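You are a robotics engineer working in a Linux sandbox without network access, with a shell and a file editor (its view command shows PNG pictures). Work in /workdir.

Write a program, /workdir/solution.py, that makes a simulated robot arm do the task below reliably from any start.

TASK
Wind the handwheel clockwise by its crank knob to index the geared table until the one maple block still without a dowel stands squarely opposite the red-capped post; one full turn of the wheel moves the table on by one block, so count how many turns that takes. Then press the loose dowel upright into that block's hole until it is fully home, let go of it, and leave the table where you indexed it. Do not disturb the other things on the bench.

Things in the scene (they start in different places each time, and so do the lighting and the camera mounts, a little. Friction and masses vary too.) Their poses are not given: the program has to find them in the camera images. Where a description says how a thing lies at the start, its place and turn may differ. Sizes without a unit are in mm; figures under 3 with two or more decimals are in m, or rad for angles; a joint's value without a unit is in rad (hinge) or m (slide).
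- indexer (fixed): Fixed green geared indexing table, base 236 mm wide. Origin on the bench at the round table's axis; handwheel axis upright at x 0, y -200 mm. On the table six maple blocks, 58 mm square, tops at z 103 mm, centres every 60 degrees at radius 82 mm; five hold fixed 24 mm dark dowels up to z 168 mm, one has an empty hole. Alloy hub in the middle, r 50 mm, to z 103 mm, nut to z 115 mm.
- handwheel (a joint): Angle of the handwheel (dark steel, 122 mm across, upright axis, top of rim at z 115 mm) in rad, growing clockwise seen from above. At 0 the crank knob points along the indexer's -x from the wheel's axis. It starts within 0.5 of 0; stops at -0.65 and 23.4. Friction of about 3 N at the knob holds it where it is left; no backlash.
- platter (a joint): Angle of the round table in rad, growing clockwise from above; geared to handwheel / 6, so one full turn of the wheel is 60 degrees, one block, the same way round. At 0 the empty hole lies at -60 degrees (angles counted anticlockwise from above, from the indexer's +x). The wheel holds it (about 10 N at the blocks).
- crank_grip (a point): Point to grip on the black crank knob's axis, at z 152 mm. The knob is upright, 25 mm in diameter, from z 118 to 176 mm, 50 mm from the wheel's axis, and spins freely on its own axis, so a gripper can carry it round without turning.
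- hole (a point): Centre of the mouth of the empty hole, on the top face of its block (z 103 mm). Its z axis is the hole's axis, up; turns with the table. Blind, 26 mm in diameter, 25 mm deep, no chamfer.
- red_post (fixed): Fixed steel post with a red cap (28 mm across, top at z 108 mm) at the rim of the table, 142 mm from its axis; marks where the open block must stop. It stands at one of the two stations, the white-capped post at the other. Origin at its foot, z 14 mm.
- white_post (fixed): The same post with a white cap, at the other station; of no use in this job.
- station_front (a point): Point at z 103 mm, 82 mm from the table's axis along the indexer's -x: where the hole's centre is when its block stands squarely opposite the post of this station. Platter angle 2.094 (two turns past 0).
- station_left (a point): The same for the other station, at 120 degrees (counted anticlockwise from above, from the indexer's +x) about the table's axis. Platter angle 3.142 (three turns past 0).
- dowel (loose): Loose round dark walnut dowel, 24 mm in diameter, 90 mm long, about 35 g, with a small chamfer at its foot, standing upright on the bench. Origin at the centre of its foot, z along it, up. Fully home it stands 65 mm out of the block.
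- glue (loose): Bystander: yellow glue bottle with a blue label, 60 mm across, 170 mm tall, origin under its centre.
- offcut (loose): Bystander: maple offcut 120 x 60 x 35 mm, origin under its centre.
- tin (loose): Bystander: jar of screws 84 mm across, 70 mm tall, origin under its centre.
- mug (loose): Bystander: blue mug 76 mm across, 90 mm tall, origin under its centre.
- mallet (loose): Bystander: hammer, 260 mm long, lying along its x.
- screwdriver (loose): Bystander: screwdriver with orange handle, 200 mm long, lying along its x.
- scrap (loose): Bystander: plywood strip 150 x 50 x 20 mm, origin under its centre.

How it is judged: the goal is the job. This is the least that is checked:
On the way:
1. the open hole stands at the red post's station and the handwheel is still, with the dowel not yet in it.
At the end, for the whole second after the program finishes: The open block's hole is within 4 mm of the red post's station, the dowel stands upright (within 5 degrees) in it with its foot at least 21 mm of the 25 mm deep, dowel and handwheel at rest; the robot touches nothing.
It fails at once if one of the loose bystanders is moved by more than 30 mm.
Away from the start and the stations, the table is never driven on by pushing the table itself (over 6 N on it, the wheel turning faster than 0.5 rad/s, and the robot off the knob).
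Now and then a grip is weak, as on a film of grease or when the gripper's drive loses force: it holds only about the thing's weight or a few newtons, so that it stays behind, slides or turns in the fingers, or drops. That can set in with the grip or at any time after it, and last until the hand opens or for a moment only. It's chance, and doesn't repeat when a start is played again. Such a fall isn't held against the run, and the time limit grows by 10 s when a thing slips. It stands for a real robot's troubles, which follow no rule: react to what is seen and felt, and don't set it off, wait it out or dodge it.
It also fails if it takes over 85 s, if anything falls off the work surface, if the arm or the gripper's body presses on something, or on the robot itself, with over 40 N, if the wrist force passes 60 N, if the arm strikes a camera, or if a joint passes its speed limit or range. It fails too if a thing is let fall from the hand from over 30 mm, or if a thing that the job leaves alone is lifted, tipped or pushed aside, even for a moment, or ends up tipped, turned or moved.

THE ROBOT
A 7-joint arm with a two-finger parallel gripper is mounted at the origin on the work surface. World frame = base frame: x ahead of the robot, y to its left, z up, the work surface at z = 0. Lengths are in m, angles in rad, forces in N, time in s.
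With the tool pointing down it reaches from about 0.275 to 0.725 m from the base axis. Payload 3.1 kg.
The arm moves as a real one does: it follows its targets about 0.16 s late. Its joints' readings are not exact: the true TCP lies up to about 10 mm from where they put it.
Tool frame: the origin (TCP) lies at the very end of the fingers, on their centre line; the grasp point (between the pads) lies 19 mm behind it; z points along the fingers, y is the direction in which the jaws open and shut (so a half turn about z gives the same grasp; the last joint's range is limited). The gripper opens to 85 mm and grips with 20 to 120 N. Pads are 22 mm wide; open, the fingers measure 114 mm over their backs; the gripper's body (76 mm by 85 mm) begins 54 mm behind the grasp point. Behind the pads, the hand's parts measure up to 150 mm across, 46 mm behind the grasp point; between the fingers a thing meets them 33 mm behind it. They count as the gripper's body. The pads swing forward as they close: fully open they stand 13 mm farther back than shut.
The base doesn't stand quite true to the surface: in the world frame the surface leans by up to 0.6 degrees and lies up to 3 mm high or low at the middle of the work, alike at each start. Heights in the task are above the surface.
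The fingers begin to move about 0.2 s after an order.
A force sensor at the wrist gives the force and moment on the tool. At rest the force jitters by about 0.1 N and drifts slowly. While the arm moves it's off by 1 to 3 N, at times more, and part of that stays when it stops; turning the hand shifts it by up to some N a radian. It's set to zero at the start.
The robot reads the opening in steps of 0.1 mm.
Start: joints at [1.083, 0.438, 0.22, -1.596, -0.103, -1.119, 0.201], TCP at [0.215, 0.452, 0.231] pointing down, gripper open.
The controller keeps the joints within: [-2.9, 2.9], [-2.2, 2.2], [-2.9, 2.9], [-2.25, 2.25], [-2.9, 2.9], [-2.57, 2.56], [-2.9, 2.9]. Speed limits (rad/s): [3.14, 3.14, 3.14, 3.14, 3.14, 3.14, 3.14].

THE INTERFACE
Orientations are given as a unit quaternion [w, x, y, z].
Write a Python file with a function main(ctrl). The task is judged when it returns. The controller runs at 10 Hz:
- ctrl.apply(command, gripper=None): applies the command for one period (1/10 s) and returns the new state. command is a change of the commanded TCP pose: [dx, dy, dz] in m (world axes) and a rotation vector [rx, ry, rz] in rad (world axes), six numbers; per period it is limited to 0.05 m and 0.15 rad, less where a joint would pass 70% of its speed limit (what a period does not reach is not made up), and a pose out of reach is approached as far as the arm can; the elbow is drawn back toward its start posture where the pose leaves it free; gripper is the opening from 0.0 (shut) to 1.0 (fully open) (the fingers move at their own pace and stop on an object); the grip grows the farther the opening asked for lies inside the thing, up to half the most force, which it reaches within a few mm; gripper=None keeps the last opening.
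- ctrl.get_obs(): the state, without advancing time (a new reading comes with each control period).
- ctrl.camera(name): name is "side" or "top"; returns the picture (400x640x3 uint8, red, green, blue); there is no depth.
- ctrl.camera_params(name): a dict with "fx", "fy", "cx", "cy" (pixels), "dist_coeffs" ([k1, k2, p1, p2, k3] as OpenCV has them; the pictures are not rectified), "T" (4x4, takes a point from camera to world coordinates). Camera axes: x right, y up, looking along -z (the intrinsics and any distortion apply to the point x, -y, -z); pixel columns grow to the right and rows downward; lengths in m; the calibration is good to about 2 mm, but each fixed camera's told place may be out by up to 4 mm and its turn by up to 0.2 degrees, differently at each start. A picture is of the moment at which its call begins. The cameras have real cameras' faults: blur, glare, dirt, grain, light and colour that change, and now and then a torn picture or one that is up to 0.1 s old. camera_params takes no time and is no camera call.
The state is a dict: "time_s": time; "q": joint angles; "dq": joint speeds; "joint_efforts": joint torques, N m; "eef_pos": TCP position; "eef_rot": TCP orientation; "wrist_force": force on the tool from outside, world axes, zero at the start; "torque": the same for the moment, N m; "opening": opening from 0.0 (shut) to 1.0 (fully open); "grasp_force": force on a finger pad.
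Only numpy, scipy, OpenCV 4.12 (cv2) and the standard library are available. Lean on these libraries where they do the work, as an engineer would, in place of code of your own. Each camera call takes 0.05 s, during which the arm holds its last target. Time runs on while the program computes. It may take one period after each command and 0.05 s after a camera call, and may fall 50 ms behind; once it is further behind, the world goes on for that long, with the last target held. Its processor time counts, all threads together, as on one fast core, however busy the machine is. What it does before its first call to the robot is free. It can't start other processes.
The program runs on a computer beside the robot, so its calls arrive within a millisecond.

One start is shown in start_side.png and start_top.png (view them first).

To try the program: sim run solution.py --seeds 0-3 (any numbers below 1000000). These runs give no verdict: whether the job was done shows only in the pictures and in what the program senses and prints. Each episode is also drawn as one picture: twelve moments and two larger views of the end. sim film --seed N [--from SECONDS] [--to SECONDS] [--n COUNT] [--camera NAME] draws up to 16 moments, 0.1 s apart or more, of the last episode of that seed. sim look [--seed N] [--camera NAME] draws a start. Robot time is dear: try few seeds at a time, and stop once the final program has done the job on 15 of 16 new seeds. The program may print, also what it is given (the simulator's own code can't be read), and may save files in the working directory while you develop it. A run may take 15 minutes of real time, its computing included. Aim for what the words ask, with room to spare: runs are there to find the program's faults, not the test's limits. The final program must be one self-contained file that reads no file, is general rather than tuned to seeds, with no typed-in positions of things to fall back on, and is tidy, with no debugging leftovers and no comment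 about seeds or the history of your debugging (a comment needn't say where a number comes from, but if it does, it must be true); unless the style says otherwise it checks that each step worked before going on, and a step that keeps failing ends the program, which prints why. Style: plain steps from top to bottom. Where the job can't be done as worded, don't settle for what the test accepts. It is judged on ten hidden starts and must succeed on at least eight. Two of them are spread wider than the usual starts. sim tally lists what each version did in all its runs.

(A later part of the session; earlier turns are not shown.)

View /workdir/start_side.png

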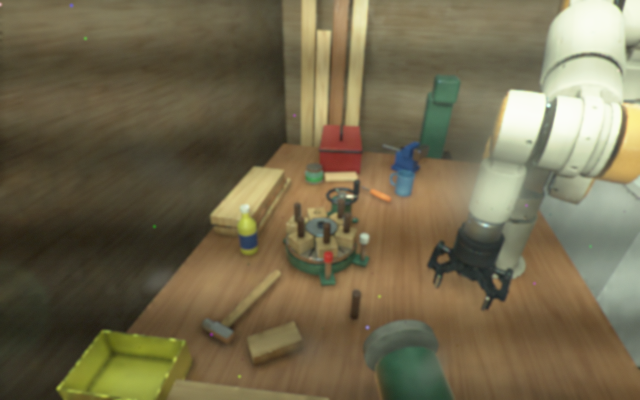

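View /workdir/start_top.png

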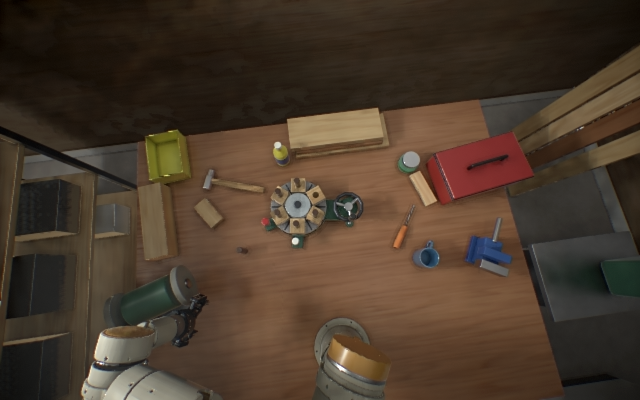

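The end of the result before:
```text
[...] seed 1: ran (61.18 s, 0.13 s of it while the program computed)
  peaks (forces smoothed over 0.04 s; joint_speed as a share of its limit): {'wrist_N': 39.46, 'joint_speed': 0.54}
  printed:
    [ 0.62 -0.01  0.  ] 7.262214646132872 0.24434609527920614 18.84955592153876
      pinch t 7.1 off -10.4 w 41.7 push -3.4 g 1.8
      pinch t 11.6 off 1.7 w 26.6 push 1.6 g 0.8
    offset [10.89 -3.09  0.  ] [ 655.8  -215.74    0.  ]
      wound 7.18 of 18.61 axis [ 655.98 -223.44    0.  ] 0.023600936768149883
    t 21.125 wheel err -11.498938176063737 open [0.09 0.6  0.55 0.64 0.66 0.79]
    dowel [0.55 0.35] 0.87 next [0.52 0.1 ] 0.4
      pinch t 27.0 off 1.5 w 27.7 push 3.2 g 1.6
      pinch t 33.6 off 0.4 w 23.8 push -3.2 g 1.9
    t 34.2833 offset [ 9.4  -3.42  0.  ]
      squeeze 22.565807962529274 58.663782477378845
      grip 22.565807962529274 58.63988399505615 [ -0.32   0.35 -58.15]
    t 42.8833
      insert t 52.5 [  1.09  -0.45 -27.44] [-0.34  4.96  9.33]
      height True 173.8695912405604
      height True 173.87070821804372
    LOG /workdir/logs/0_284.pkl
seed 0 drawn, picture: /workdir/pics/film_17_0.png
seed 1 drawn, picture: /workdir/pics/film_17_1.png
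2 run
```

```bash
cd /workdir; cat > dev/lg.py <<'E'
import pickle,sys,numpy as np
from scipy.spatial.transform import Rotation as R
np.set_printoptions(precision=1,suppress=True,linewidth=200,floatmode='fixed')
d=pickle.load(open(sys.argv[1],'rb'));a,b=map(float,sys.argv[2:4]);st=int(sys.argv[4]) if len(sys.argv)>4 else 1
T=np.array([213.8,451.9,231.1])
for i,(c,g,o) in enumerate(d['log']):
    T=T+c[:3]*1e3
    if a<=o['time_s']<=b and i%st==0: print('%.1f'%o['time_s'],'T',T,'e',o['eef_pos']*1e3-T,'F',o['wrist_force'],'M',o['torque']*10,'w %.1f g %.1f'%(o['opening']*85,o['grasp_force']),'tilt',R.from_quat(o['eef_rot'],scalar_first=True).apply([0,0,1])[:2]*1e3)
E
python3 dev/lg.py logs/0_284.pkl 12.5 18.5; echo; python3 dev/lg.py logs/1_278.pkl 12.5 22 2; echo;  python3 dev/lg.py logs/1_278.pkl 50.5 61
```

View /workdir/pics/film_17_0.png

```text
12.5 T [ 606.1 -209.8  141.0] e [ 1.9 -0.3  0.2] F [-4.1 -0.2  0.2] M [-0.3  0.2 -0.4] w 50.0 g 0.0 tilt [ 2.9 -1.5]
12.6 T [ 606.1 -209.8  141.0] e [ 1.9 -0.3  0.2] F [-3.9 -0.1  0.0] M [-0.3  0.1 -0.3] w 36.9 g 0.0 tilt [ 2.9 -1.5]
12.7 T [ 606.1 -209.8  141.0] e [ 1.5 -0.1  0.5] F [-5.7  0.5  0.6] M [-0.6  5.6 -0.4] w 23.7 g 60.4 tilt [ 1.6 -1.3]
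12.8 T [ 606.1 -209.8  141.0] e [ 1.4 -0.1  0.4] F [-4.2  1.3  0.3] M [ 1.1  0.3 -0.4] w 23.7 g 60.5 tilt [ 1.6 -1.4]
12.9 T [ 606.1 -209.8  141.0] e [ 1.4 -0.2  0.4] F [-4.2  1.4  4.2] M [ 2.0  0.8 -0.4] w 23.7 g 60.6 tilt [ 1.6 -1.5]
13.0 T [ 606.1 -209.8  141.0] e [ 1.4 -0.2  0.4] F [-3.6  1.6  3.4] M [ 2.1 -1.0 -0.4] w 23.7 g 60.6 tilt [ 1.4 -1.4]
13.1 T [ 606.1 -209.8  141.0] e [ 1.4 -0.1  0.4] F [-3.2  1.9  4.2] M [ 2.4 -1.4 -0.3] w 23.7 g 60.6 tilt [ 1.4 -1.4]
13.2 T [ 606.3 -208.6  141.0] e [ 1.2 -1.4  0.4] F [-2.9  1.7  4.4] M [ 2.7 -1.9 -0.3] w 23.7 g 60.6 tilt [ 1.4 -1.5]
13.3 T [ 606.8 -206.1  141.0] e [ 0.8 -3.8  0.4] F [-1.4 -0.7  2.5] M [-2.4 -5.0 -0.4] w 23.7 g 60.6 tilt [ 1.3 -2.4]
13.4 T [ 607.7 -202.5  141.0] e [-0.1 -7.0  0.5] F [-0.1 -4.8  0.0] M [-8.8 -8.1 -0.1] w 23.7 g 60.4 tilt [ 1.0 -3.9]
13.5 T [ 609.5 -197.8  140.9] e [-1.3 -8.8  0.5] F [-0.7 -4.5  0.2] M [-9.2 -7.2 -0.1] w 23.7 g 60.4 tilt [ 0.4 -3.7]
13.6 T [ 612.3 -192.1  140.9] e [ -3.0 -10.3   0.6] F [-0.7 -5.1  0.8] M [-9.7 -6.8  0.0] w 23.7 g 60.5 tilt [-0.0 -4.0]
13.7 T [ 616.5 -185.9  140.8] e [ -5.2 -11.4   0.6] F [-3.7 -4.3  2.9] M [-7.9 -0.9 -0.2] w 23.7 g 60.7 tilt [-0.2 -3.9]
13.8 T [ 622.3 -179.6  140.8] e [ -7.9 -12.0   0.6] F [-3.4 -4.5  2.9] M [-8.5 -0.4  0.1] w 23.7 g 60.7 tilt [-1.2 -3.5]
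13.9 T [ 629.0 -174.4  140.8] e [-10.1 -10.8   0.6] F [-5.1 -4.0  6.2] M [-9.9  1.4 -0.0] w 23.7 g 61.0 tilt [-1.6 -1.6]
14.0 T [ 636.6 -170.3  140.8] e [-10.9  -8.3   0.5] F [-4.9 -4.7  6.2] M [-10.5   1.0  -0.1] w 23.7 g 61.1 tilt [-1.2 -1.3]
14.1 T [ 644.7 -167.7  140.9] e [-12.2  -6.3   0.4] F [-5.7 -4.0  7.5] M [-9.6  3.1  0.1] w 23.7 g 61.1 tilt [-1.9 -1.4]
14.2 T [ 653.2 -166.5  140.9] e [-13.1  -4.1   0.3] F [-7.0 -3.8  9.6] M [-8.6  4.2  0.0] w 23.7 g 61.2 tilt [-2.5 -1.3]
14.3 T [ 661.7 -166.7  141.0] e [-13.5  -1.7   0.2] F [-7.5 -2.9  9.3] M [-8.0  5.0 -0.1] w 23.7 g 61.2 tilt [-2.9 -1.1]
14.4 T [ 670.1 -168.4  141.2] e [-13.5   0.7   0.0] F [-7.3 -3.0  8.9] M [-7.5  5.9 -0.1] w 23.7 g 61.3 tilt [-3.4 -1.0]
14.5 T [ 678.1 -171.6  141.3] e [-13.2   3.0  -0.1] F [-8.5 -2.2  9.3] M [-6.9  7.0  0.0] w 23.7 g 61.3 tilt [-3.8 -0.9]
14.6 T [ 685.5 -176.0  141.4] e [-12.5   5.2  -0.2] F [-8.3 -2.0  9.8] M [-6.4  8.1 -0.1] w 23.7 g 61.3 tilt [-4.4 -0.9]
14.7 T [ 691.9 -181.6  141.5] e [-11.5   7.4  -0.3] F [-10.4  -4.0   9.3] M [-8.9 10.8  0.0] w 23.7 g 61.3 tilt [-5.4 -1.7]
14.8 T [ 697.3 -188.4  141.6] e [-10.5   9.9  -0.5] F [-12.7  -6.8   9.5] M [-12.8  16.6   0.3] w 23.7 g 61.3 tilt [-7.7 -3.2]
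14.9 T [ 701.3 -196.1  141.7] e [-9.2 12.6 -0.7] F [-17.3  -8.2  10.2] M [-15.1  24.3   0.2] w 23.7 g 61.4 tilt [-10.8  -4.8]
15.0 T [ 703.8 -204.6  141.8] e [-7.0 14.9 -0.8] F [-17.6  -6.6  11.2] M [-10.9  25.3   0.2] w 23.7 g 61.4 tilt [-11.3  -3.8]
15.1 T [ 704.9 -213.4  142.0] e [-4.4 16.9 -1.1] F [-17.7  -3.3  11.9] M [-6.5 25.5  0.1] w 23.7 g 61.5 tilt [-10.9  -2.1]
15.2 T [ 704.5 -222.3  142.2] e [-1.5 18.5 -1.3] F [-16.1  -0.4  12.1] M [-1.9 22.7  0.0] w 23.7 g 61.7 tilt [-9.5 -0.1]
15.3 T [ 702.7 -230.9  142.3] e [ 1.7 19.8 -1.4] F [-12.7   1.8  12.0] M [ 1.9 17.2 -0.3] w 23.7 g 61.7 tilt [-7.3  2.0]
15.4 T [ 699.7 -239.0  142.5] e [ 5.1 20.5 -1.6] F [-8.1  2.5 12.8] M [ 3.7  8.5 -0.4] w 23.7 g 61.7 tilt [-4.0  3.8]
15.5 T [ 695.6 -246.6  142.7] e [ 8.6 20.4 -1.7] F [-3.2  4.4  8.3] M [ 3.3 -1.9 -0.5] w 23.7 g 61.4 tilt [-0.1  5.4]
15.6 T [ 690.5 -253.4  142.8] e [11.1 17.2 -1.9] F [ 3.2  0.1 24.3] M [ -1.9 -14.4  -0.4] w 23.7 g 63.0 tilt [1.8 3.4]
15.7 T [ 684.6 -259.3  143.2] e [13.0 14.8 -2.2] F [ 5.2 -1.2 20.8] M [ -4.2 -16.9  -0.5] w 23.7 g 62.9 tilt [2.7 0.8]
15.8 T [ 677.9 -264.2  143.5] e [14.8 12.8 -2.5] F [ 7.0 -4.1 16.4] M [-10.5 -20.0  -0.2] w 23.7 g 62.6 tilt [ 3.8 -0.1]
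15.9 T [ 670.6 -268.0  143.8] e [15.4 10.0 -2.6] F [ 5.9 -6.3 14.0] M [-13.9 -17.9  -0.0] w 23.7 g 62.0 tilt [ 2.4 -1.6]
16.0 T [ 662.8 -270.5  144.0] e [15.9  7.6 -2.7] F [ 3.4 -6.9 11.9] M [-15.4 -15.2   0.1] w 23.7 g 61.7 tilt [ 0.9 -2.2]
16.1 T [ 654.6 -271.6  144.1] e [16.1  5.2 -2.8] F [ 1.5 -7.9  9.6] M [-15.9 -12.1   0.1] w 23.7 g 61.5 tilt [-0.6 -2.4]
16.2 T [ 646.3 -271.3  144.2] e [16.0  3.0 -2.9] F [-0.0 -6.8  8.9] M [-15.9  -9.6  -0.1] w 23.7 g 61.4 tilt [-2.0 -2.4]
16.3 T [ 638.2 -269.5  144.3] e [15.7  0.8 -2.9] F [-0.3 -6.4  8.3] M [-15.3  -7.4  -0.1] w 23.7 g 61.3 tilt [-3.1 -2.2]
16.4 T [ 630.4 -266.3  144.4] e [15.0 -1.3 -2.9] F [-1.4 -6.7  7.1] M [-15.0  -5.8  -0.0] w 23.7 g 61.2 tilt [-4.1 -1.9]
16.5 T [ 623.4 -261.9  144.5] e [13.9 -3.2 -3.0] F [-3.1 -6.4  5.2] M [-14.4  -4.3   0.0] w 23.7 g 61.2 tilt [-5.0 -1.6]
16.6 T [ 617.2 -256.3  144.5] e [12.7 -4.9 -3.0] F [-1.7 -3.2  6.0] M [-9.0 -6.0 -0.2] w 23.7 g 61.1 tilt [-5.0 -0.1]
16.7 T [ 612.1 -249.5  144.6] e [11.6 -7.2 -3.1] F [2.2 2.2 4.5] M [ -0.6 -13.2  -0.6] w 23.7 g 61.1 tilt [-2.1  2.9]
16.8 T [ 608.5 -241.8  144.6] e [ 9.6 -9.2 -3.0] F [2.5 1.3 1.8] M [ -2.6 -13.6  -0.7] w 23.7 g 60.9 tilt [-1.5  3.2]
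16.9 T [ 606.3 -233.5  144.5] e [  7.2 -10.8  -3.0] F [ 2.9 -0.7  1.8] M [ -5.2 -13.4  -0.4] w 23.7 g 60.9 tilt [-2.1  2.7]
17.0 T [ 605.5 -225.0  144.5] e [  4.5 -11.9  -3.0] F [ 1.1 -1.8  0.9] M [ -7.2 -11.5  -0.3] w 23.7 g 60.8 tilt [-3.1  1.9]
17.1 T [ 606.2 -216.4  144.4] e [  1.7 -12.7  -3.0] F [-0.9 -2.8  0.8] M [-9.1 -8.0 -0.2] w 23.7 g 60.6 tilt [-4.6  1.2]
17.2 T [ 608.1 -208.1  144.4] e [ -1.3 -12.7  -2.9] F [-1.6 -3.5 -6.1] M [-10.0  -7.0  -0.0] w 23.7 g 60.2 tilt [-5.1  0.9]
17.3 T [ 611.5 -200.3  144.2] e [ -4.4 -11.8  -2.6] F [ -2.8  -4.4 -13.5] M [-10.6  -5.8  -0.1] w 23.7 g 59.7 tilt [-6.0  1.1]
17.4 T [ 616.1 -193.2  143.8] e [ -7.2 -10.8  -2.2] F [ -5.9  -3.8 -15.2] M [-9.5 -0.7 -0.1] w 23.7 g 59.6 tilt [-7.2  1.0]
17.5 T [ 621.8 -186.8  143.5] e [-9.8 -9.0 -1.8] F [ -5.2  -3.3 -22.8] M [-10.2  -0.5  -0.0] w 23.7 g 59.9 tilt [-6.4  1.2]
17.6 T [ 628.5 -181.6  142.9] e [-12.0  -6.8  -1.0] F [ -8.7  -1.6 -40.9] M [-7.9  4.1  0.0] w 23.6 g 61.0 tilt [-5.5  3.2]
17.7 T [ 628.5 -181.6  142.9] e [-6.5 -0.6 -1.2] F [-11.4   4.5 -31.1] M [ 1.3 12.0 -0.3] w 23.6 g 61.5 tilt [-6.8  5.0]
17.8 T [ 628.5 -181.6  142.9] e [-2.1  3.2 -1.2] F [ -9.3   3.6 -30.0] M [ 1.0  8.6 -0.3] w 23.6 g 62.0 tilt [-3.6  5.9]
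17.9 T [ 628.5 -181.6  142.9] e [-1.9  3.5 -1.2] F [-10.4   2.6 -30.2] M [ 0.4  9.7 -0.2] w 23.6 g 62.0 tilt [-4.5  5.6]
18.0 T [ 628.5 -181.6  142.9] e [-1.3  4.0 -1.2] F [ -9.7   2.3 -31.6] M [-0.5  8.7 -0.2] w 23.6 g 61.9 tilt [-3.9  5.7]
18.1 T [ 628.5 -181.6  142.9] e [-0.9  4.3 -1.1] F [ -9.6   1.8 -31.9] M [-1.5  8.2 -0.1] w 23.6 g 61.8 tilt [-3.5  5.7]
18.2 T [ 628.5 -181.6  142.9] e [-0.6  4.5 -1.2] F [ -9.3   1.8 -32.3] M [-1.3  7.8 -0.2] w 23.6 g 61.8 tilt [-3.2  5.5]
18.3 T [ 628.5 -181.6  142.9] e [4.0 1.6 4.5] F [-3.9 -0.5  2.9] M [-1.0  0.5 -0.3] w 36.9 g 0.0 tilt [ 9.4 -0.3]
18.4 T [ 628.5 -181.6  142.9] e [3.1 1.0 2.5] F [-4.9  0.2 -1.2] M [-0.1  1.0 -0.2] w 51.7 g 0.0 tilt [6.5 0.3]

12.7 T [ 511.0 -144.6  141.0] e [ 0.8 -0.1  0.4] F [ 1.2 -3.5  2.6] M [-3.8  2.8 -0.3] w 23.7 g 60.6 tilt [ 0.4 -1.4]
12.9 T [ 511.0 -144.6  141.0] e [ 0.8 -0.2  0.4] F [ 2.5 -1.0  4.4] M [ 1.1  1.0 -0.3] w 23.7 g 60.4 tilt [ 0.4 -1.3]
13.1 T [ 511.0 -144.6  141.0] e [ 0.8 -0.2  0.4] F [ 2.4 -0.4  5.9] M [ 2.3  1.7 -0.4] w 23.7 g 60.4 tilt [ 0.5 -1.2]
13.3 T [ 510.2 -141.0  141.0] e [ 1.6 -3.8  0.4] F [ 4.5 -3.9  1.7] M [-5.0 -3.3 -0.3] w 23.7 g 60.4 tilt [ 0.7 -2.1]
13.5 T [ 509.5 -132.2  140.8] e [ 1.4 -8.8  0.5] F [ 1.1 -6.5  9.2] M [-10.0   2.6  -0.0] w 23.7 g 60.7 tilt [-1.8 -2.7]
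13.7 T [ 511.0 -118.7  141.3] e [ -1.0 -13.3  -0.2] F [-2.6 -6.7 27.0] M [-8.7 11.1 -0.2] w 23.7 g 62.7 tilt [-4.5 -4.1]
13.9 T [ 517.7 -103.4  142.1] e [ -5.8 -13.4  -1.1] F [-5.1 -4.1 26.3] M [-4.3 14.1 -0.3] w 23.7 g 62.8 tilt [-6.0 -2.9]
14.1 T [529.3 -91.2 142.7] e [-10.5 -10.7  -1.3] F [ 2.6 -5.3 -9.2] M [-9.0 -0.7 -0.2] w 23.7 g 59.6 tilt [-2.2 -1.5]
14.3 T [544.7 -84.0 142.1] e [-12.9  -4.8  -0.6] F [-1.2 -3.0 -9.7] M [-2.2  6.1 -0.2] w 23.7 g 59.5 tilt [-3.5  1.7]
14.5 T [561.5 -82.0 141.5] e [-12.5   0.7  -0.1] F [-0.8  2.6 -2.7] M [ 7.3  7.2 -0.3] w 23.7 g 60.0 tilt [-1.4  3.0]
14.7 T [577.9 -85.6 141.2] e [-11.4   5.1   0.2] F [ 0.3 -1.9 -1.1] M [-0.1  5.0 -0.3] w 23.7 g 60.5 tilt [0.4 1.3]
14.9 T [592.0 -95.2 141.0] e [-10.2   9.9   0.4] F [-2.8 -7.5  1.8] M [-9.9 10.2 -0.1] w 23.7 g 60.9 tilt [-1.5 -2.6]
15.1 T [ 602.0 -109.2  140.9] e [-6.8 14.0  0.4] F [-3.4 -4.2  7.8] M [-5.4 12.4 -0.2] w 23.7 g 61.1 tilt [-1.3 -1.8]
15.3 T [ 606.8 -125.7  141.0] e [-2.3 16.9  0.4] F [-2.5 -1.8  8.8] M [-0.7 11.7 -0.5] w 23.7 g 61.3 tilt [-0.3 -0.6]
15.5 T [ 606.1 -142.8  141.1] e [ 2.9 18.4  0.3] F [-0.5  0.3  8.6] M [ 3.3  7.9 -0.3] w 23.7 g 61.5 tilt [1.3 0.8]
15.7 T [ 600.0 -158.6  141.2] e [ 8.4 18.1  0.3] F [5.0 0.8 4.8] M [ 4.0 -0.7 -0.5] w 23.7 g 61.3 tilt [4.0 1.5]
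15.9 T [ 589.2 -171.6  141.2] e [13.8 16.0  0.1] F [ 2.5  3.5 23.7] M [ 9.1  4.1 -0.6] w 23.7 g 62.9 tilt [1.5 0.3]
16.1 T [ 574.5 -180.1  141.9] e [18.1 11.6 -0.5] F [ 7.2 -0.6 17.5] M [ 3.6 -5.1 -0.5] w 23.7 g 62.6 tilt [ 4.2 -1.2]
16.3 T [ 558.2 -183.7  142.2] e [19.5  6.0 -0.7] F [ 9.2 -6.4  8.4] M [ -7.7 -10.3  -0.2] w 23.7 g 61.7 tilt [ 4.6 -3.3]
16.5 T [ 541.8 -182.0  142.3] e [18.8  0.8 -0.8] F [ 6.9 -8.2  5.5] M [-12.7  -8.4  -0.2] w 23.7 g 61.3 tilt [ 2.7 -4.3]
16.7 T [ 526.8 -174.8  142.3] e [17.2 -4.2 -0.8] F [ 7.6 -1.0  6.8] M [ 0.3 -9.0 -0.4] w 23.7 g 61.2 tilt [ 2.7 -1.6]
16.9 T [ 515.4 -162.1  142.3] e [14.0 -9.1 -0.8] F [ 9.9 -1.7  2.5] M [ -0.0 -12.3  -0.6] w 23.7 g 60.9 tilt [ 3.3 -0.8]
17.1 T [ 509.0 -146.3  142.1] e [  8.8 -12.1  -0.6] F [ 8.4 -5.2 -1.3] M [ -5.5 -10.8  -0.3] w 23.7 g 60.7 tilt [ 1.6 -1.5]
17.3 T [ 508.3 -129.3  141.7] e [  2.8 -13.3  -0.3] F [ 7.1 -5.7 -3.7] M [-7.9 -9.2 -0.2] w 23.7 g 60.3 tilt [ 0.0 -1.8]
17.5 T [ 513.3 -113.0  141.3] e [ -3.3 -13.1   0.0] F [ 4.0 -6.2 -3.4] M [-9.3 -2.3 -0.1] w 23.7 g 60.3 tilt [-2.0 -1.9]
17.7 T [523.2 -99.2 141.0] e [ -9.1 -11.1   0.4] F [  1.7  -5.3 -12.3] M [-8.9 -0.3 -0.1] w 23.7 g 59.8 tilt [-1.4 -1.5]
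17.9 T [537.0 -89.4 140.3] e [-12.6  -5.8   1.1] F [-6.2  3.5 -2.9] M [ 7.1 18.1 -0.6] w 23.7 g 60.7 tilt [-2.7  3.2]
18.1 T [552.7 -84.0 140.0] e [-12.7  -0.4   1.3] F [-4.6  8.0  2.7] M [15.8 14.6 -0.7] w 23.7 g 61.4 tilt [0.2 5.2]
18.3 T [569.4 -84.3 139.9] e [-11.8   4.1   1.5] F [-0.3  5.0  0.4] M [12.4  7.1 -0.6] w 23.7 g 61.3 tilt [3.7 5.0]
18.5 T [584.9 -90.7 139.7] e [-11.0   8.7   1.7] F [-0.9 -5.4 -0.7] M [-7.8  8.6 -0.1] w 23.7 g 61.0 tilt [ 2.6 -0.1]
18.7 T [ 597.1 -102.8  139.5] e [-8.4 13.3  1.9] F [-1.7 -4.7  3.7] M [-5.4 10.5 -0.3] w 23.7 g 61.3 tilt [ 2.4 -0.3]
18.9 T [ 604.6 -118.2  139.4] e [-4.3 16.8  1.9] F [-1.9 -1.0  6.4] M [-1.3 10.4 -0.3] w 23.7 g 61.5 tilt [3.2 0.5]
19.1 T [ 606.8 -135.1  139.5] e [ 0.6 18.8  1.9] F [-1.0 -0.4  7.4] M [ 2.3  7.9 -0.6] w 23.7 g 61.7 tilt [4.6 1.5]
19.3 T [ 603.3 -151.7  139.5] e [ 6.1 19.2  1.9] F [1.9 0.9 5.9] M [ 4.0  2.3 -0.3] w 23.7 g 61.7 tilt [6.9 2.2]
19.5 T [ 594.8 -166.3  139.5] e [11.3 17.4  2.0] F [2.5 1.8 6.3] M [ 5.7  2.1 -0.5] w 23.7 g 61.5 tilt [7.5 2.4]
19.7 T [ 581.7 -177.1  140.0] e [14.3 11.8  1.2] F [ 0.3  5.3 30.1] M [15.1  7.7 -0.6] w 23.7 g 64.2 tilt [ 2.4 -1.5]
19.9 T [ 565.5 -182.8  140.8] e [17.7  7.5  0.5] F [ 5.2  0.1 18.7] M [ 6.8 -3.6 -0.5] w 23.7 g 63.4 tilt [ 4.7 -1.8]
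20.1 T [ 548.7 -183.2  141.3] e [18.1  2.4  0.2] F [ 7.8 -2.4 10.3] M [-0.3 -7.3 -0.5] w 23.7 g 62.6 tilt [ 4.2 -2.7]
20.3 T [ 532.7 -178.1  141.4] e [17.0 -2.4  0.0] F [ 7.8 -1.8  8.3] M [ 1.7 -8.3 -0.4] w 23.7 g 62.1 tilt [ 3.5 -2.1]
20.5 T [ 519.5 -167.4  141.5] e [15.4 -7.6 -0.1] F [10.5  3.0  4.6] M [  9.3 -14.9  -0.7] w 23.7 g 61.5 tilt [6.1 0.7]
20.7 T [ 511.0 -152.9  141.4] e [ 11.4 -11.6   0.0] F [11.1 -1.1 -0.4] M [  1.0 -14.6  -0.6] w 23.7 g 61.3 tilt [ 5.3 -0.9]
20.9 T [ 507.8 -139.8  141.2] e [  6.3 -11.7   0.3] F [ 8.6 -4.3  0.1] M [ -4.6 -10.0  -0.3] w 23.7 g 61.0 tilt [ 3.3 -2.4]
21.1 T [ 507.8 -130.6  140.9] e [ 2.7 -8.7  0.4] F [ 8.3 -5.6  2.2] M [-7.0 -9.8 -0.4] w 23.7 g 61.1 tilt [ 2.4 -2.3]
21.3 T [ 508.8 -125.8  140.8] e [ 1.0 -4.7  0.5] F [ 7.3 -5.6  4.0] M [-8.2 -7.8 -0.2] w 23.7 g 61.2 tilt [ 1.3 -2.3]
21.5 T [ 508.8 -125.8  140.8] e [ 1.1 -1.2  0.5] F [ 6.2 -5.9  5.9] M [-8.4 -6.3 -0.2] w 23.7 g 61.3 tilt [ 1.0 -2.1]
21.7 T [ 508.8 -125.8  140.8] e [ 1.2 -1.1  0.5] F [ 7.0 -5.9  4.9] M [-8.7 -7.7 -0.4] w 23.7 g 61.3 tilt [ 1.2 -2.3]
21.9 T [ 508.8 -125.8  140.8] e [ 1.2 -0.8  0.5] F [ 7.6 -6.0  5.0] M [-9.0 -8.7 -0.3] w 23.7 g 61.3 tilt [ 1.5 -1.9]

50.6 T [505.4  78.7 173.2] e [ 0.8  0.0 11.2] F [-0.8  0.2 -0.4] M [-0.0  0.2  0.0] w 23.7 g 4.7 tilt [0.8 0.4]
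50.7 T [505.4  78.7 168.7] e [ 0.7 -0.0  8.3] F [-1.5  1.8 -0.4] M [-0.3  0.3  0.1] w 23.7 g 4.7 tilt [0.7 0.2]
50.8 T [505.4  78.7 167.1] e [ 0.6 -0.3  4.5] F [-0.8  0.7 -0.6] M [0.1 0.2 0.0] w 23.7 g 4.7 tilt [ 0.6 -0.1]
50.9 T [505.4  78.7 167.1] e [ 0.7 -0.9  1.6] F [-1.5  0.5 -0.3] M [-0.2  0.3  0.0] w 23.7 g 4.7 tilt [ 0.9 -0.6]
51.0 T [505.4  78.7 167.1] e [ 1.0 -0.6  0.8] F [-1.2  0.3 -0.3] M [-0.2  0.3  0.0] w 23.7 g 4.7 tilt [ 1.7 -0.1]
51.1 T [505.4  78.7 167.1] e [ 1.1 -0.4  0.4] F [-1.2  0.2 -0.1] M [-0.1  0.2 -0.0] w 23.7 g 4.7 tilt [ 1.7 -0.0]
51.2 T [505.4  78.7 167.1] e [ 0.9 -0.4  0.1] F [-1.0  0.0 -0.2] M [0.0 0.3 0.1] w 23.7 g 4.7 tilt [ 1.2 -0.0]
51.3 T [505.4  78.7 166.3] e [ 0.8 -0.4  0.5] F [-1.0  0.1  0.0] M [-0.1  0.3  0.0] w 23.7 g 4.7 tilt [ 0.7 -0.1]
51.4 T [505.4  78.7 165.5] e [ 0.8 -0.4  0.9] F [-0.7  0.0 -0.2] M [-0.2  0.2  0.0] w 23.7 g 4.7 tilt [ 1.0 -0.1]
51.5 T [505.4  78.7 164.7] e [ 0.9 -0.4  1.2] F [-1.0  0.2 -0.2] M [-0.0  0.2  0.1] w 23.7 g 4.7 tilt [ 1.3 -0.0]
51.6 T [505.4  78.7 163.9] e [ 1.0 -0.4  1.6] F [-1.0  0.4 -0.3] M [ 0.1  0.3 -0.0] w 23.7 g 4.7 tilt [1.9 0.1]
51.7 T [505.4  78.7 163.1] e [ 1.1 -0.4  1.9] F [-1.2  0.3 -0.3] M [-0.1  0.3 -0.0] w 23.7 g 4.7 tilt [2.6 0.2]
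51.8 T [505.4  78.7 162.3] e [ 1.2 -0.3  2.2] F [-1.1  0.0  0.0] M [-0.1  0.3  0.1] w 23.7 g 4.7 tilt [3.0 0.2]
51.9 T [505.4  78.7 161.5] e [ 1.0 -0.3  1.8] F [-1.1 -0.0 -0.4] M [-0.1  0.3 -0.1] w 23.7 g 4.7 tilt [2.2 0.1]
52.0 T [505.4  78.7 160.7] e [ 0.9 -0.4  1.5] F [-1.2  0.1 -0.5] M [-0.0  0.5  0.1] w 23.7 g 4.7 tilt [1.7 0.1]
52.1 T [505.4  78.7 159.9] e [ 0.9 -0.4  1.5] F [-1.0  0.1 -0.3] M [-0.2  0.2  0.1] w 23.7 g 4.7 tilt [1.7 0.1]
52.2 T [505.4  78.7 159.1] e [ 0.9 -0.4  1.4] F [-0.9  0.1 -0.4] M [-0.1  0.3  0.2] w 23.7 g 4.7 tilt [1.6 0.1]
52.3 T [505.4  78.7 158.3] e [ 0.9 -0.4  1.4] F [-1.2  0.0 -0.4] M [-0.1  0.1  0.1] w 23.7 g 4.7 tilt [1.6 0.0]
52.4 T [505.4  78.7 157.5] e [ 0.9 -0.4  1.4] F [-1.1  0.1 -0.2] M [-0.2  0.3  0.1] w 23.7 g 4.8 tilt [1.5 0.0]
52.5 T [505.4  78.7 156.7] e [ 0.9 -0.4  1.5] F [-1.1 -0.1  0.8] M [0.0 0.8 0.1] w 23.7 g 4.8 tilt [1.7 0.1]
52.6 T [505.4  78.7 155.9] e [ 0.9 -0.4  1.4] F [-1.2 -0.1  0.5] M [0.1 0.4 0.1] w 23.7 g 4.7 tilt [1.6 0.1]
52.7 T [505.4  78.7 155.1] e [ 0.9 -0.4  1.4] F [-0.9  0.4  0.3] M [-0.0  0.6  0.0] w 23.7 g 4.7 tilt [1.5 0.0]
52.8 T [505.4  78.7 154.3] e [ 0.9 -0.4  1.4] F [-1.0  0.4  0.3] M [ 0.1  0.5 -0.0] w 23.7 g 4.7 tilt [1.6 0.0]
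52.9 T [505.4  78.7 153.5] e [ 0.9 -0.4  1.4] F [-0.8  0.4  0.5] M [-0.1  0.5  0.1] w 23.7 g 4.7 tilt [1.6 0.0]
53.0 T [505.4  78.7 152.7] e [ 0.9 -0.4  1.4] F [-1.3  0.1  0.6] M [-0.1  0.5 -0.1] w 23.7 g 4.7 tilt [1.5 0.0]
53.1 T [505.4  78.7 151.9] e [ 0.9 -0.4  1.4] F [-1.1  0.3  0.7] M [ 0.2  0.5 -0.0] w 23.7 g 4.7 tilt [1.5 0.0]
53.2 T [505.4  78.7 151.1] e [ 0.9 -0.4  1.4] F [-1.2  0.2  0.9] M [0.2 0.4 0.1] w 23.7 g 4.7 tilt [1.6 0.1]
53.3 T [505.4  78.7 150.3] e [ 0.9 -0.4  1.4] F [-1.1 -0.0  0.8] M [0.1 0.5 0.2] w 23.7 g 4.7 tilt [1.5 0.0]
53.4 T [505.4  78.7 149.5] e [ 0.9 -0.3  1.6] F [-2.2  1.0  5.0] M [1.6 3.0 0.0] w 22.6 g 58.5 tilt [1.6 0.1]
53.5 T [505.4  78.7 149.3] e [ 1.0 -0.3  1.5] F [-4.2  1.7 12.8] M [ 3.1  7.8 -0.2] w 22.6 g 59.4 tilt [ 1.8 -0.0]
53.6 T [505.4  78.7 151.1] e [ 1.0 -0.2 -0.4] F [-4.6  1.8 14.2] M [ 3.2  9.0 -0.2] w 22.6 g 59.6 tilt [ 1.8 -0.1]
53.7 T [505.4  78.7 152.8] e [ 1.0 -0.2 -2.1] F [-5.1  1.6 15.3] M [ 2.2 10.2 -0.1] w 22.6 g 59.7 tilt [1.7 0.1]
53.8 T [506.4  78.7 152.8] e [ 0.1 -0.1 -2.2] F [-5.9  1.2 16.2] M [ 1.6 11.7 -0.3] w 22.6 g 59.8 tilt [1.5 0.4]
53.9 T [507.4  78.7 152.8] e [-0.9 -0.2 -2.2] F [-4.1  1.4 15.3] M [ 2.4  7.5 -0.2] w 22.6 g 59.8 tilt [0.8 0.3]
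54.0 T [507.4  78.7 152.8] e [-1.0 -0.2 -2.1] F [-3.9  1.6 13.2] M [3.1 7.2 0.1] w 22.6 g 59.8 tilt [-0.1  0.2]
54.1 T [507.4  78.7 152.8] e [-0.9 -0.2 -2.1] F [-4.4  1.5 11.6] M [ 3.1  8.4 -0.1] w 22.6 g 59.5 tilt [-0.7  0.2]
54.2 T [507.4  78.7 152.8] e [-0.9 -0.3 -2.1] F [-4.8  1.5 11.8] M [ 3.1  9.0 -0.2] w 22.6 g 59.5 tilt [-0.8  0.2]
54.3 T [507.4  78.7 152.0] e [-0.9 -0.3 -1.3] F [-4.9  1.5 12.8] M [ 3.2 10.0 -0.2] w 22.6 g 59.5 tilt [-1.0  0.2]
54.4 T [507.4  78.7 151.2] e [-0.8 -0.3 -0.5] F [-5.5  2.0 13.1] M [ 3.6 11.3 -0.1] w 22.6 g 59.5 tilt [-1.1  0.1]
54.5 T [507.4  78.7 150.4] e [-0.8 -0.3  0.3] F [-5.8  2.2 13.2] M [ 4.1 12.3 -0.2] w 22.6 g 59.5 tilt [-1.1 -0.1]
54.6 T [507.2  78.8 149.6] e [-0.7 -0.3  1.1] F [-6.3  2.3 13.6] M [ 4.5 13.3 -0.2] w 22.6 g 59.6 tilt [-1.2 -0.3]
54.7 T [507.1  78.8 148.8] e [-0.5 -0.4  1.9] F [-7.4  2.8 17.6] M [ 5.6 15.7 -0.1] w 22.6 g 60.0 tilt [-1.2 -0.5]
54.8 T [506.8  78.9 148.6] e [-0.1 -0.4  1.9] F [-9.9  3.5 24.2] M [ 6.5 22.4 -0.4] w 22.6 g 60.7 tilt [-1.1 -0.6]
54.9 T [506.8  78.9 150.6] e [-0.1 -0.4 -0.1] F [-10.6   3.2  24.6] M [ 6.1 24.0 -0.4] w 22.6 g 60.7 tilt [-1.0 -0.5]
55.0 T [506.8  78.9 152.6] e [-0.0 -0.3 -2.1] F [-10.6   2.2  24.5] M [ 3.2 23.7 -0.6] w 22.6 g 60.7 tilt [-1.0 -0.6]
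55.1 T [506.6  79.7 152.6] e [ 0.4 -0.7 -2.1] F [-9.4  1.4 12.8] M [ 5.5 22.8  0.1] w 22.6 g 59.3 tilt [-0.8  0.1]
55.2 T [506.4  80.4 152.6] e [ 0.1 -1.0 -3.4] F [-4.6  1.1 -1.5] M [ 3.9  9.3 -0.1] w 22.6 g 58.7 tilt [-2.4  0.9]
55.3 T [506.4  80.4 152.6] e [ 0.1 -0.7 -3.2] F [-4.1  1.5  0.1] M [3.5 7.7 0.1] w 22.6 g 58.9 tilt [-2.6  0.9]
55.4 T [506.4  80.4 152.6] e [-0.0 -0.8 -2.8] F [-3.4  1.0 -0.6] M [ 2.8  7.8 -0.1] w 22.6 g 58.9 tilt [-2.6  0.3]
55.5 T [506.4  80.4 152.6] e [ 0.6 -1.0 -1.4] F [-3.1  0.3  1.2] M [ 0.4  3.7 -0.1] w 22.6 g 59.0 tilt [-0.4 -0.2]
55.6 T [506.4  80.4 151.8] e [ 1.5 -1.0  0.4] F [-0.4 -0.0 -0.3] M [-0.2 -0.1  0.2] w 22.6 g 58.9 tilt [ 2.5 -0.2]
55.7 T [506.6  80.4 151.0] e [ 1.1 -0.8  1.2] F [-0.9  0.1 -0.1] M [-0.0  0.2  0.0] w 22.6 g 58.9 tilt [ 2.4 -0.1]
55.8 T [506.8  80.3 150.2] e [ 1.0 -0.5  2.0] F [-1.1  0.1 -0.3] M [-0.1  0.3 -0.1] w 22.6 g 58.9 tilt [2.5 0.0]
55.9 T [507.0  80.2 149.4] e [ 0.8 -0.6  2.8] F [-1.1  0.4 -0.2] M [-0.1  0.2  0.2] w 22.6 g 58.9 tilt [ 2.6 -0.5]
56.0 T [507.2  80.2 148.6] e [ 0.8 -0.5  3.6] F [-1.8 -0.1 -0.3] M [-0.2  0.5  0.2] w 22.6 g 58.9 tilt [ 2.9 -0.6]
56.1 T [507.4  80.1 147.8] e [ 1.7 -0.1  4.3] F [-0.8 -0.1  0.3] M [-0.0  0.1 -0.0] w 22.6 g 58.9 tilt [5.8 0.1]
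56.2 T [507.6  80.0 147.0] e [ 1.8 -0.1  4.6] F [-4.0  1.1 19.6] M [ 2.5  6.8 -0.1] w 22.6 g 60.5 tilt [ 5.9 -0.4]
56.3 T [507.6  80.0 150.2] e [ 1.9 -0.2  1.2] F [-5.5  1.4 25.5] M [ 4.1 10.5  0.1] w 22.6 g 61.3 tilt [ 5.8 -0.8]
56.4 T [507.6  80.0 153.5] e [ 1.9 -0.0 -2.1] F [-5.0 -0.4 25.9] M [-0.3  9.7 -0.1] w 22.6 g 61.3 tilt [ 5.8 -0.7]
56.5 T [506.0  80.2 153.5] e [ 3.4 -0.2 -2.1] F [-1.0 -0.4 21.7] M [-0.4 -1.1 -0.1] w 22.6 g 61.1 tilt [ 4.9 -0.8]
56.6 T [504.4  80.4 153.5] e [ 4.6 -0.3 -1.9] F [ 0.5 -0.4  6.5] M [-0.6 -3.1  0.0] w 22.6 g 59.8 tilt [ 4.6 -0.5]
56.7 T [504.4  80.4 153.5] e [ 3.5 -0.4 -1.8] F [-0.5  0.4  0.4] M [ 0.2 -0.2  0.1] w 22.6 g 59.0 tilt [ 3.4 -0.7]
56.8 T [504.4  80.4 153.5] e [ 1.8 -0.9 -1.5] F [-1.0 -0.3 -0.1] M [-0.2  0.5  0.1] w 22.6 g 58.9 tilt [ 1.3 -1.8]
56.9 T [504.4  80.4 153.5] e [ 1.6 -0.9 -0.7] F [-0.9  0.0 -0.3] M [-0.2  0.4  0.1] w 22.6 g 58.9 tilt [ 1.9 -1.4]
57.0 T [504.4  80.4 152.7] e [ 1.5 -0.5  0.5] F [-1.2  0.4  0.0] M [ 0.0  0.3 -0.0] w 22.6 g 58.9 tilt [ 2.2 -0.5]
57.1 T [504.4  80.4 151.9] e [ 1.1 -0.6  1.2] F [-1.3  0.5 -0.3] M [-0.1  0.4  0.1] w 22.6 g 58.9 tilt [ 1.6 -0.5]
57.2 T [504.4  80.4 151.1] e [ 0.5 -0.7  1.6] F [-1.0  0.1 -0.4] M [-0.0  0.3 -0.0] w 22.6 g 58.9 tilt [ 0.4 -0.8]
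57.3 T [504.4  80.4 150.3] e [ 0.0 -0.8  2.2] F [-1.1 -0.2 -0.4] M [-0.2  0.3  0.1] w 22.6 g 58.9 tilt [-0.4 -0.9]
57.4 T [504.4  80.4 149.5] e [ 0.6 -0.6  2.8] F [-1.1 -0.5 -0.6] M [-0.0  0.2  0.0] w 22.6 g 58.9 tilt [ 1.5 -0.2]
57.5 T [504.4  80.4 148.7] e [ 1.2 -0.2  3.4] F [-0.7  0.0 -0.2] M [-0.0  0.3  0.0] w 22.6 g 58.9 tilt [3.6 0.8]
57.6 T [504.4  80.4 147.9] e [1.5 0.0 3.5] F [-0.7 -0.2  0.6] M [0.0 0.2 0.1] w 22.6 g 58.9 tilt [4.5 1.4]
57.7 T [504.4  80.4 147.1] e [1.1 0.0 2.5] F [-1.7 -0.1 -0.4] M [-0.1  0.5  0.1] w 22.6 g 58.9 tilt [2.7 1.6]
57.8 T [504.4  80.4 146.3] e [ 0.8 -0.2  1.8] F [-1.0  0.0 -0.2] M [-0.0  0.3 -0.1] w 22.6 g 58.9 tilt [1.7 1.5]
57.9 T [504.4  80.4 145.5] e [ 0.8 -0.4  1.5] F [-1.0 -0.1 -0.6] M [-0.2  0.2 -0.1] w 22.6 g 58.9 tilt [1.2 1.5]
58.0 T [504.4  80.4 144.7] e [ 0.7 -0.5  1.4] F [-0.9  0.3 -0.3] M [-0.2  0.2  0.1] w 22.6 g 58.9 tilt [1.0 1.7]
58.1 T [504.4  80.4 143.9] e [ 0.7 -0.5  1.3] F [-0.9  0.2 -0.2] M [-0.1  0.4 -0.0] w 22.6 g 58.9 tilt [0.9 1.9]
58.2 T [504.4  80.4 143.1] e [ 0.8 -0.8  1.4] F [-1.3 -0.1  0.1] M [-0.2  0.2  0.0] w 22.6 g 58.9 tilt [1.2 1.0]
58.3 T [504.4  80.4 142.3] e [ 0.8 -0.4  1.3] F [-1.1  0.5  0.1] M [-0.2  0.4  0.1] w 22.6 g 58.9 tilt [1.3 0.7]
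58.4 T [504.4  80.4 141.5] e [ 0.9 -0.3  1.4] F [-1.0  0.2  0.4] M [0.0 0.2 0.1] w 22.6 g 58.9 tilt [1.4 0.5]
58.5 T [504.4  80.4 140.7] e [ 0.8 -0.3  1.4] F [-1.0  0.1 -0.1] M [-0.1  0.2 -0.0] w 22.6 g 58.9 tilt [1.4 0.3]
58.6 T [504.4  80.4 139.9] e [ 0.9 -0.3  1.4] F [-1.0  0.1  0.1] M [-0.1  0.3 -0.0] w 22.6 g 58.9 tilt [1.5 0.2]
58.7 T [504.4  80.4 139.1] e [ 0.9 -0.3  1.4] F [-1.1  0.2 -0.3] M [0.0 0.3 0.1] w 22.6 g 58.9 tilt [1.5 0.2]
58.8 T [504.4  80.4 138.3] e [ 0.9 -0.3  1.4] F [-1.1 -0.0 -0.2] M [-0.1  0.3 -0.1] w 22.6 g 58.9 tilt [1.5 0.1]
58.9 T [504.4  80.4 137.5] e [ 0.9 -0.3  1.4] F [-0.8  0.4 -0.2] M [-0.1  0.3  0.1] w 22.6 g 58.9 tilt [1.5 0.1]
59.0 T [504.4  80.4 136.7] e [ 0.9 -0.3  1.4] F [-1.3  0.2 -0.2] M [-0.2  0.2  0.2] w 22.6 g 58.9 tilt [1.5 0.1]
59.1 T [504.4  80.4 135.9] e [ 0.9 -0.3  1.4] F [-1.0  0.3 -0.1] M [-0.1  0.3 -0.1] w 22.6 g 58.9 tilt [1.5 0.0]
59.2 T [504.4  80.4 135.1] e [ 0.9 -0.3  1.4] F [-0.9 -0.0 -0.1] M [ 0.0  0.3 -0.0] w 22.6 g 58.9 tilt [1.5 0.1]
59.3 T [504.4  80.4 134.3] e [ 0.9 -0.4  1.4] F [-1.2  0.1 -0.1] M [0.1 0.3 0.1] w 22.6 g 58.9 tilt [1.5 0.0]
59.4 T [504.4  80.4 133.5] e [ 0.9 -0.4  1.4] F [-1.1  0.3 -0.1] M [-0.1  0.3  0.0] w 22.6 g 58.9 tilt [1.5 0.1]
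59.5 T [504.4  80.4 132.7] e [ 0.9 -0.4  1.4] F [-0.8 -0.0  0.1] M [0.0 0.3 0.0] w 22.6 g 58.9 tilt [1.5 0.1]
59.6 T [504.4  80.4 131.9] e [ 0.9 -0.3  1.4] F [-0.9  0.3 -0.3] M [-0.1  0.2  0.0] w 22.6 g 58.9 tilt [1.5 0.1]
59.7 T [504.4  80.4 131.1] e [ 0.9 -0.3  1.4] F [-1.0  0.4  0.1] M [-0.1  0.4  0.1] w 22.6 g 58.9 tilt [1.5 0.1]
59.8 T [504.4  80.4 130.3] e [ 0.9 -0.3  1.4] F [-1.0  0.3 -0.3] M [-0.2  0.2  0.1] w 22.6 g 58.9 tilt [1.5 0.1]
59.9 T [504.4  80.4 129.5] e [ 0.9 -0.4  1.4] F [-0.8  0.3 -0.3] M [-0.2  0.2  0.1] w 22.6 g 58.9 tilt [1.5 0.0]
60.0 T [504.4  80.4 128.7] e [ 0.9 -0.4  1.4] F [-1.1 -0.3 -0.1] M [-0.2  0.1  0.1] w 22.6 g 58.9 tilt [1.5 0.0]
60.1 T [504.4  80.4 127.9] e [ 0.9 -0.4  1.4] F [-0.8 -0.2 -0.5] M [-0.1  0.3  0.0] w 22.6 g 58.9 tilt [1.6 0.0]
60.2 T [504.4  80.4 127.1] e [ 0.9 -0.4  1.4] F [-0.7 -0.0 -0.3] M [-0.1 -0.0  0.1] w 22.6 g 58.9 tilt [1.5 0.0]
60.3 T [504.4  80.4 126.3] e [ 0.9 -0.4  1.4] F [-0.7  0.6 -0.0] M [-0.1  0.2 -0.0] w 22.6 g 58.9 tilt [1.5 0.0]
60.4 T [504.4  80.4 125.5] e [ 0.9 -0.4  1.4] F [-1.1  0.3 -0.1] M [ 0.0  0.3 -0.0] w 22.6 g 58.9 tilt [1.5 0.1]
60.5 T [504.4  80.4 125.5] e [ 1.1 -0.5  1.1] F [-2.6  0.5  7.9] M [1.2 3.6 0.1] w 22.6 g 59.7 tilt [ 2.0 -0.2]
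60.6 T [504.4  80.4 125.5] e [ 1.2 -0.5  1.0] F [-2.9  0.5 10.0] M [ 1.3  4.9 -0.1] w 22.6 g 59.9 tilt [ 2.4 -0.3]
60.7 T [504.4  80.4 125.5] e [ 0.9 -0.4  0.2] F [-1.0  0.3 -0.2] M [-0.1  0.3 -0.1] w 35.8 g 0.0 tilt [ 1.6 -0.0]
60.8 T [504.4  80.4 125.5] e [ 0.8 -0.4  0.0] F [-1.3  0.0  0.2] M [-0.2  0.4  0.1] w 49.5 g 0.0 tilt [ 1.2 -0.1]
60.9 T [504.4  80.4 125.5] e [ 0.8 -0.4  0.1] F [-0.7  0.0  0.1] M [-0.2  0.3  0.1] w 50.0 g 0.0 tilt [ 1.4 -0.1]
61.0 T [504.4  80.4 125.5] e [ 0.8 -0.4  0.1] F [-1.0  0.1  0.1] M [-0.0  0.2  0.1] w 50.0 g 0.0 tilt [ 1.4 -0.1]
```

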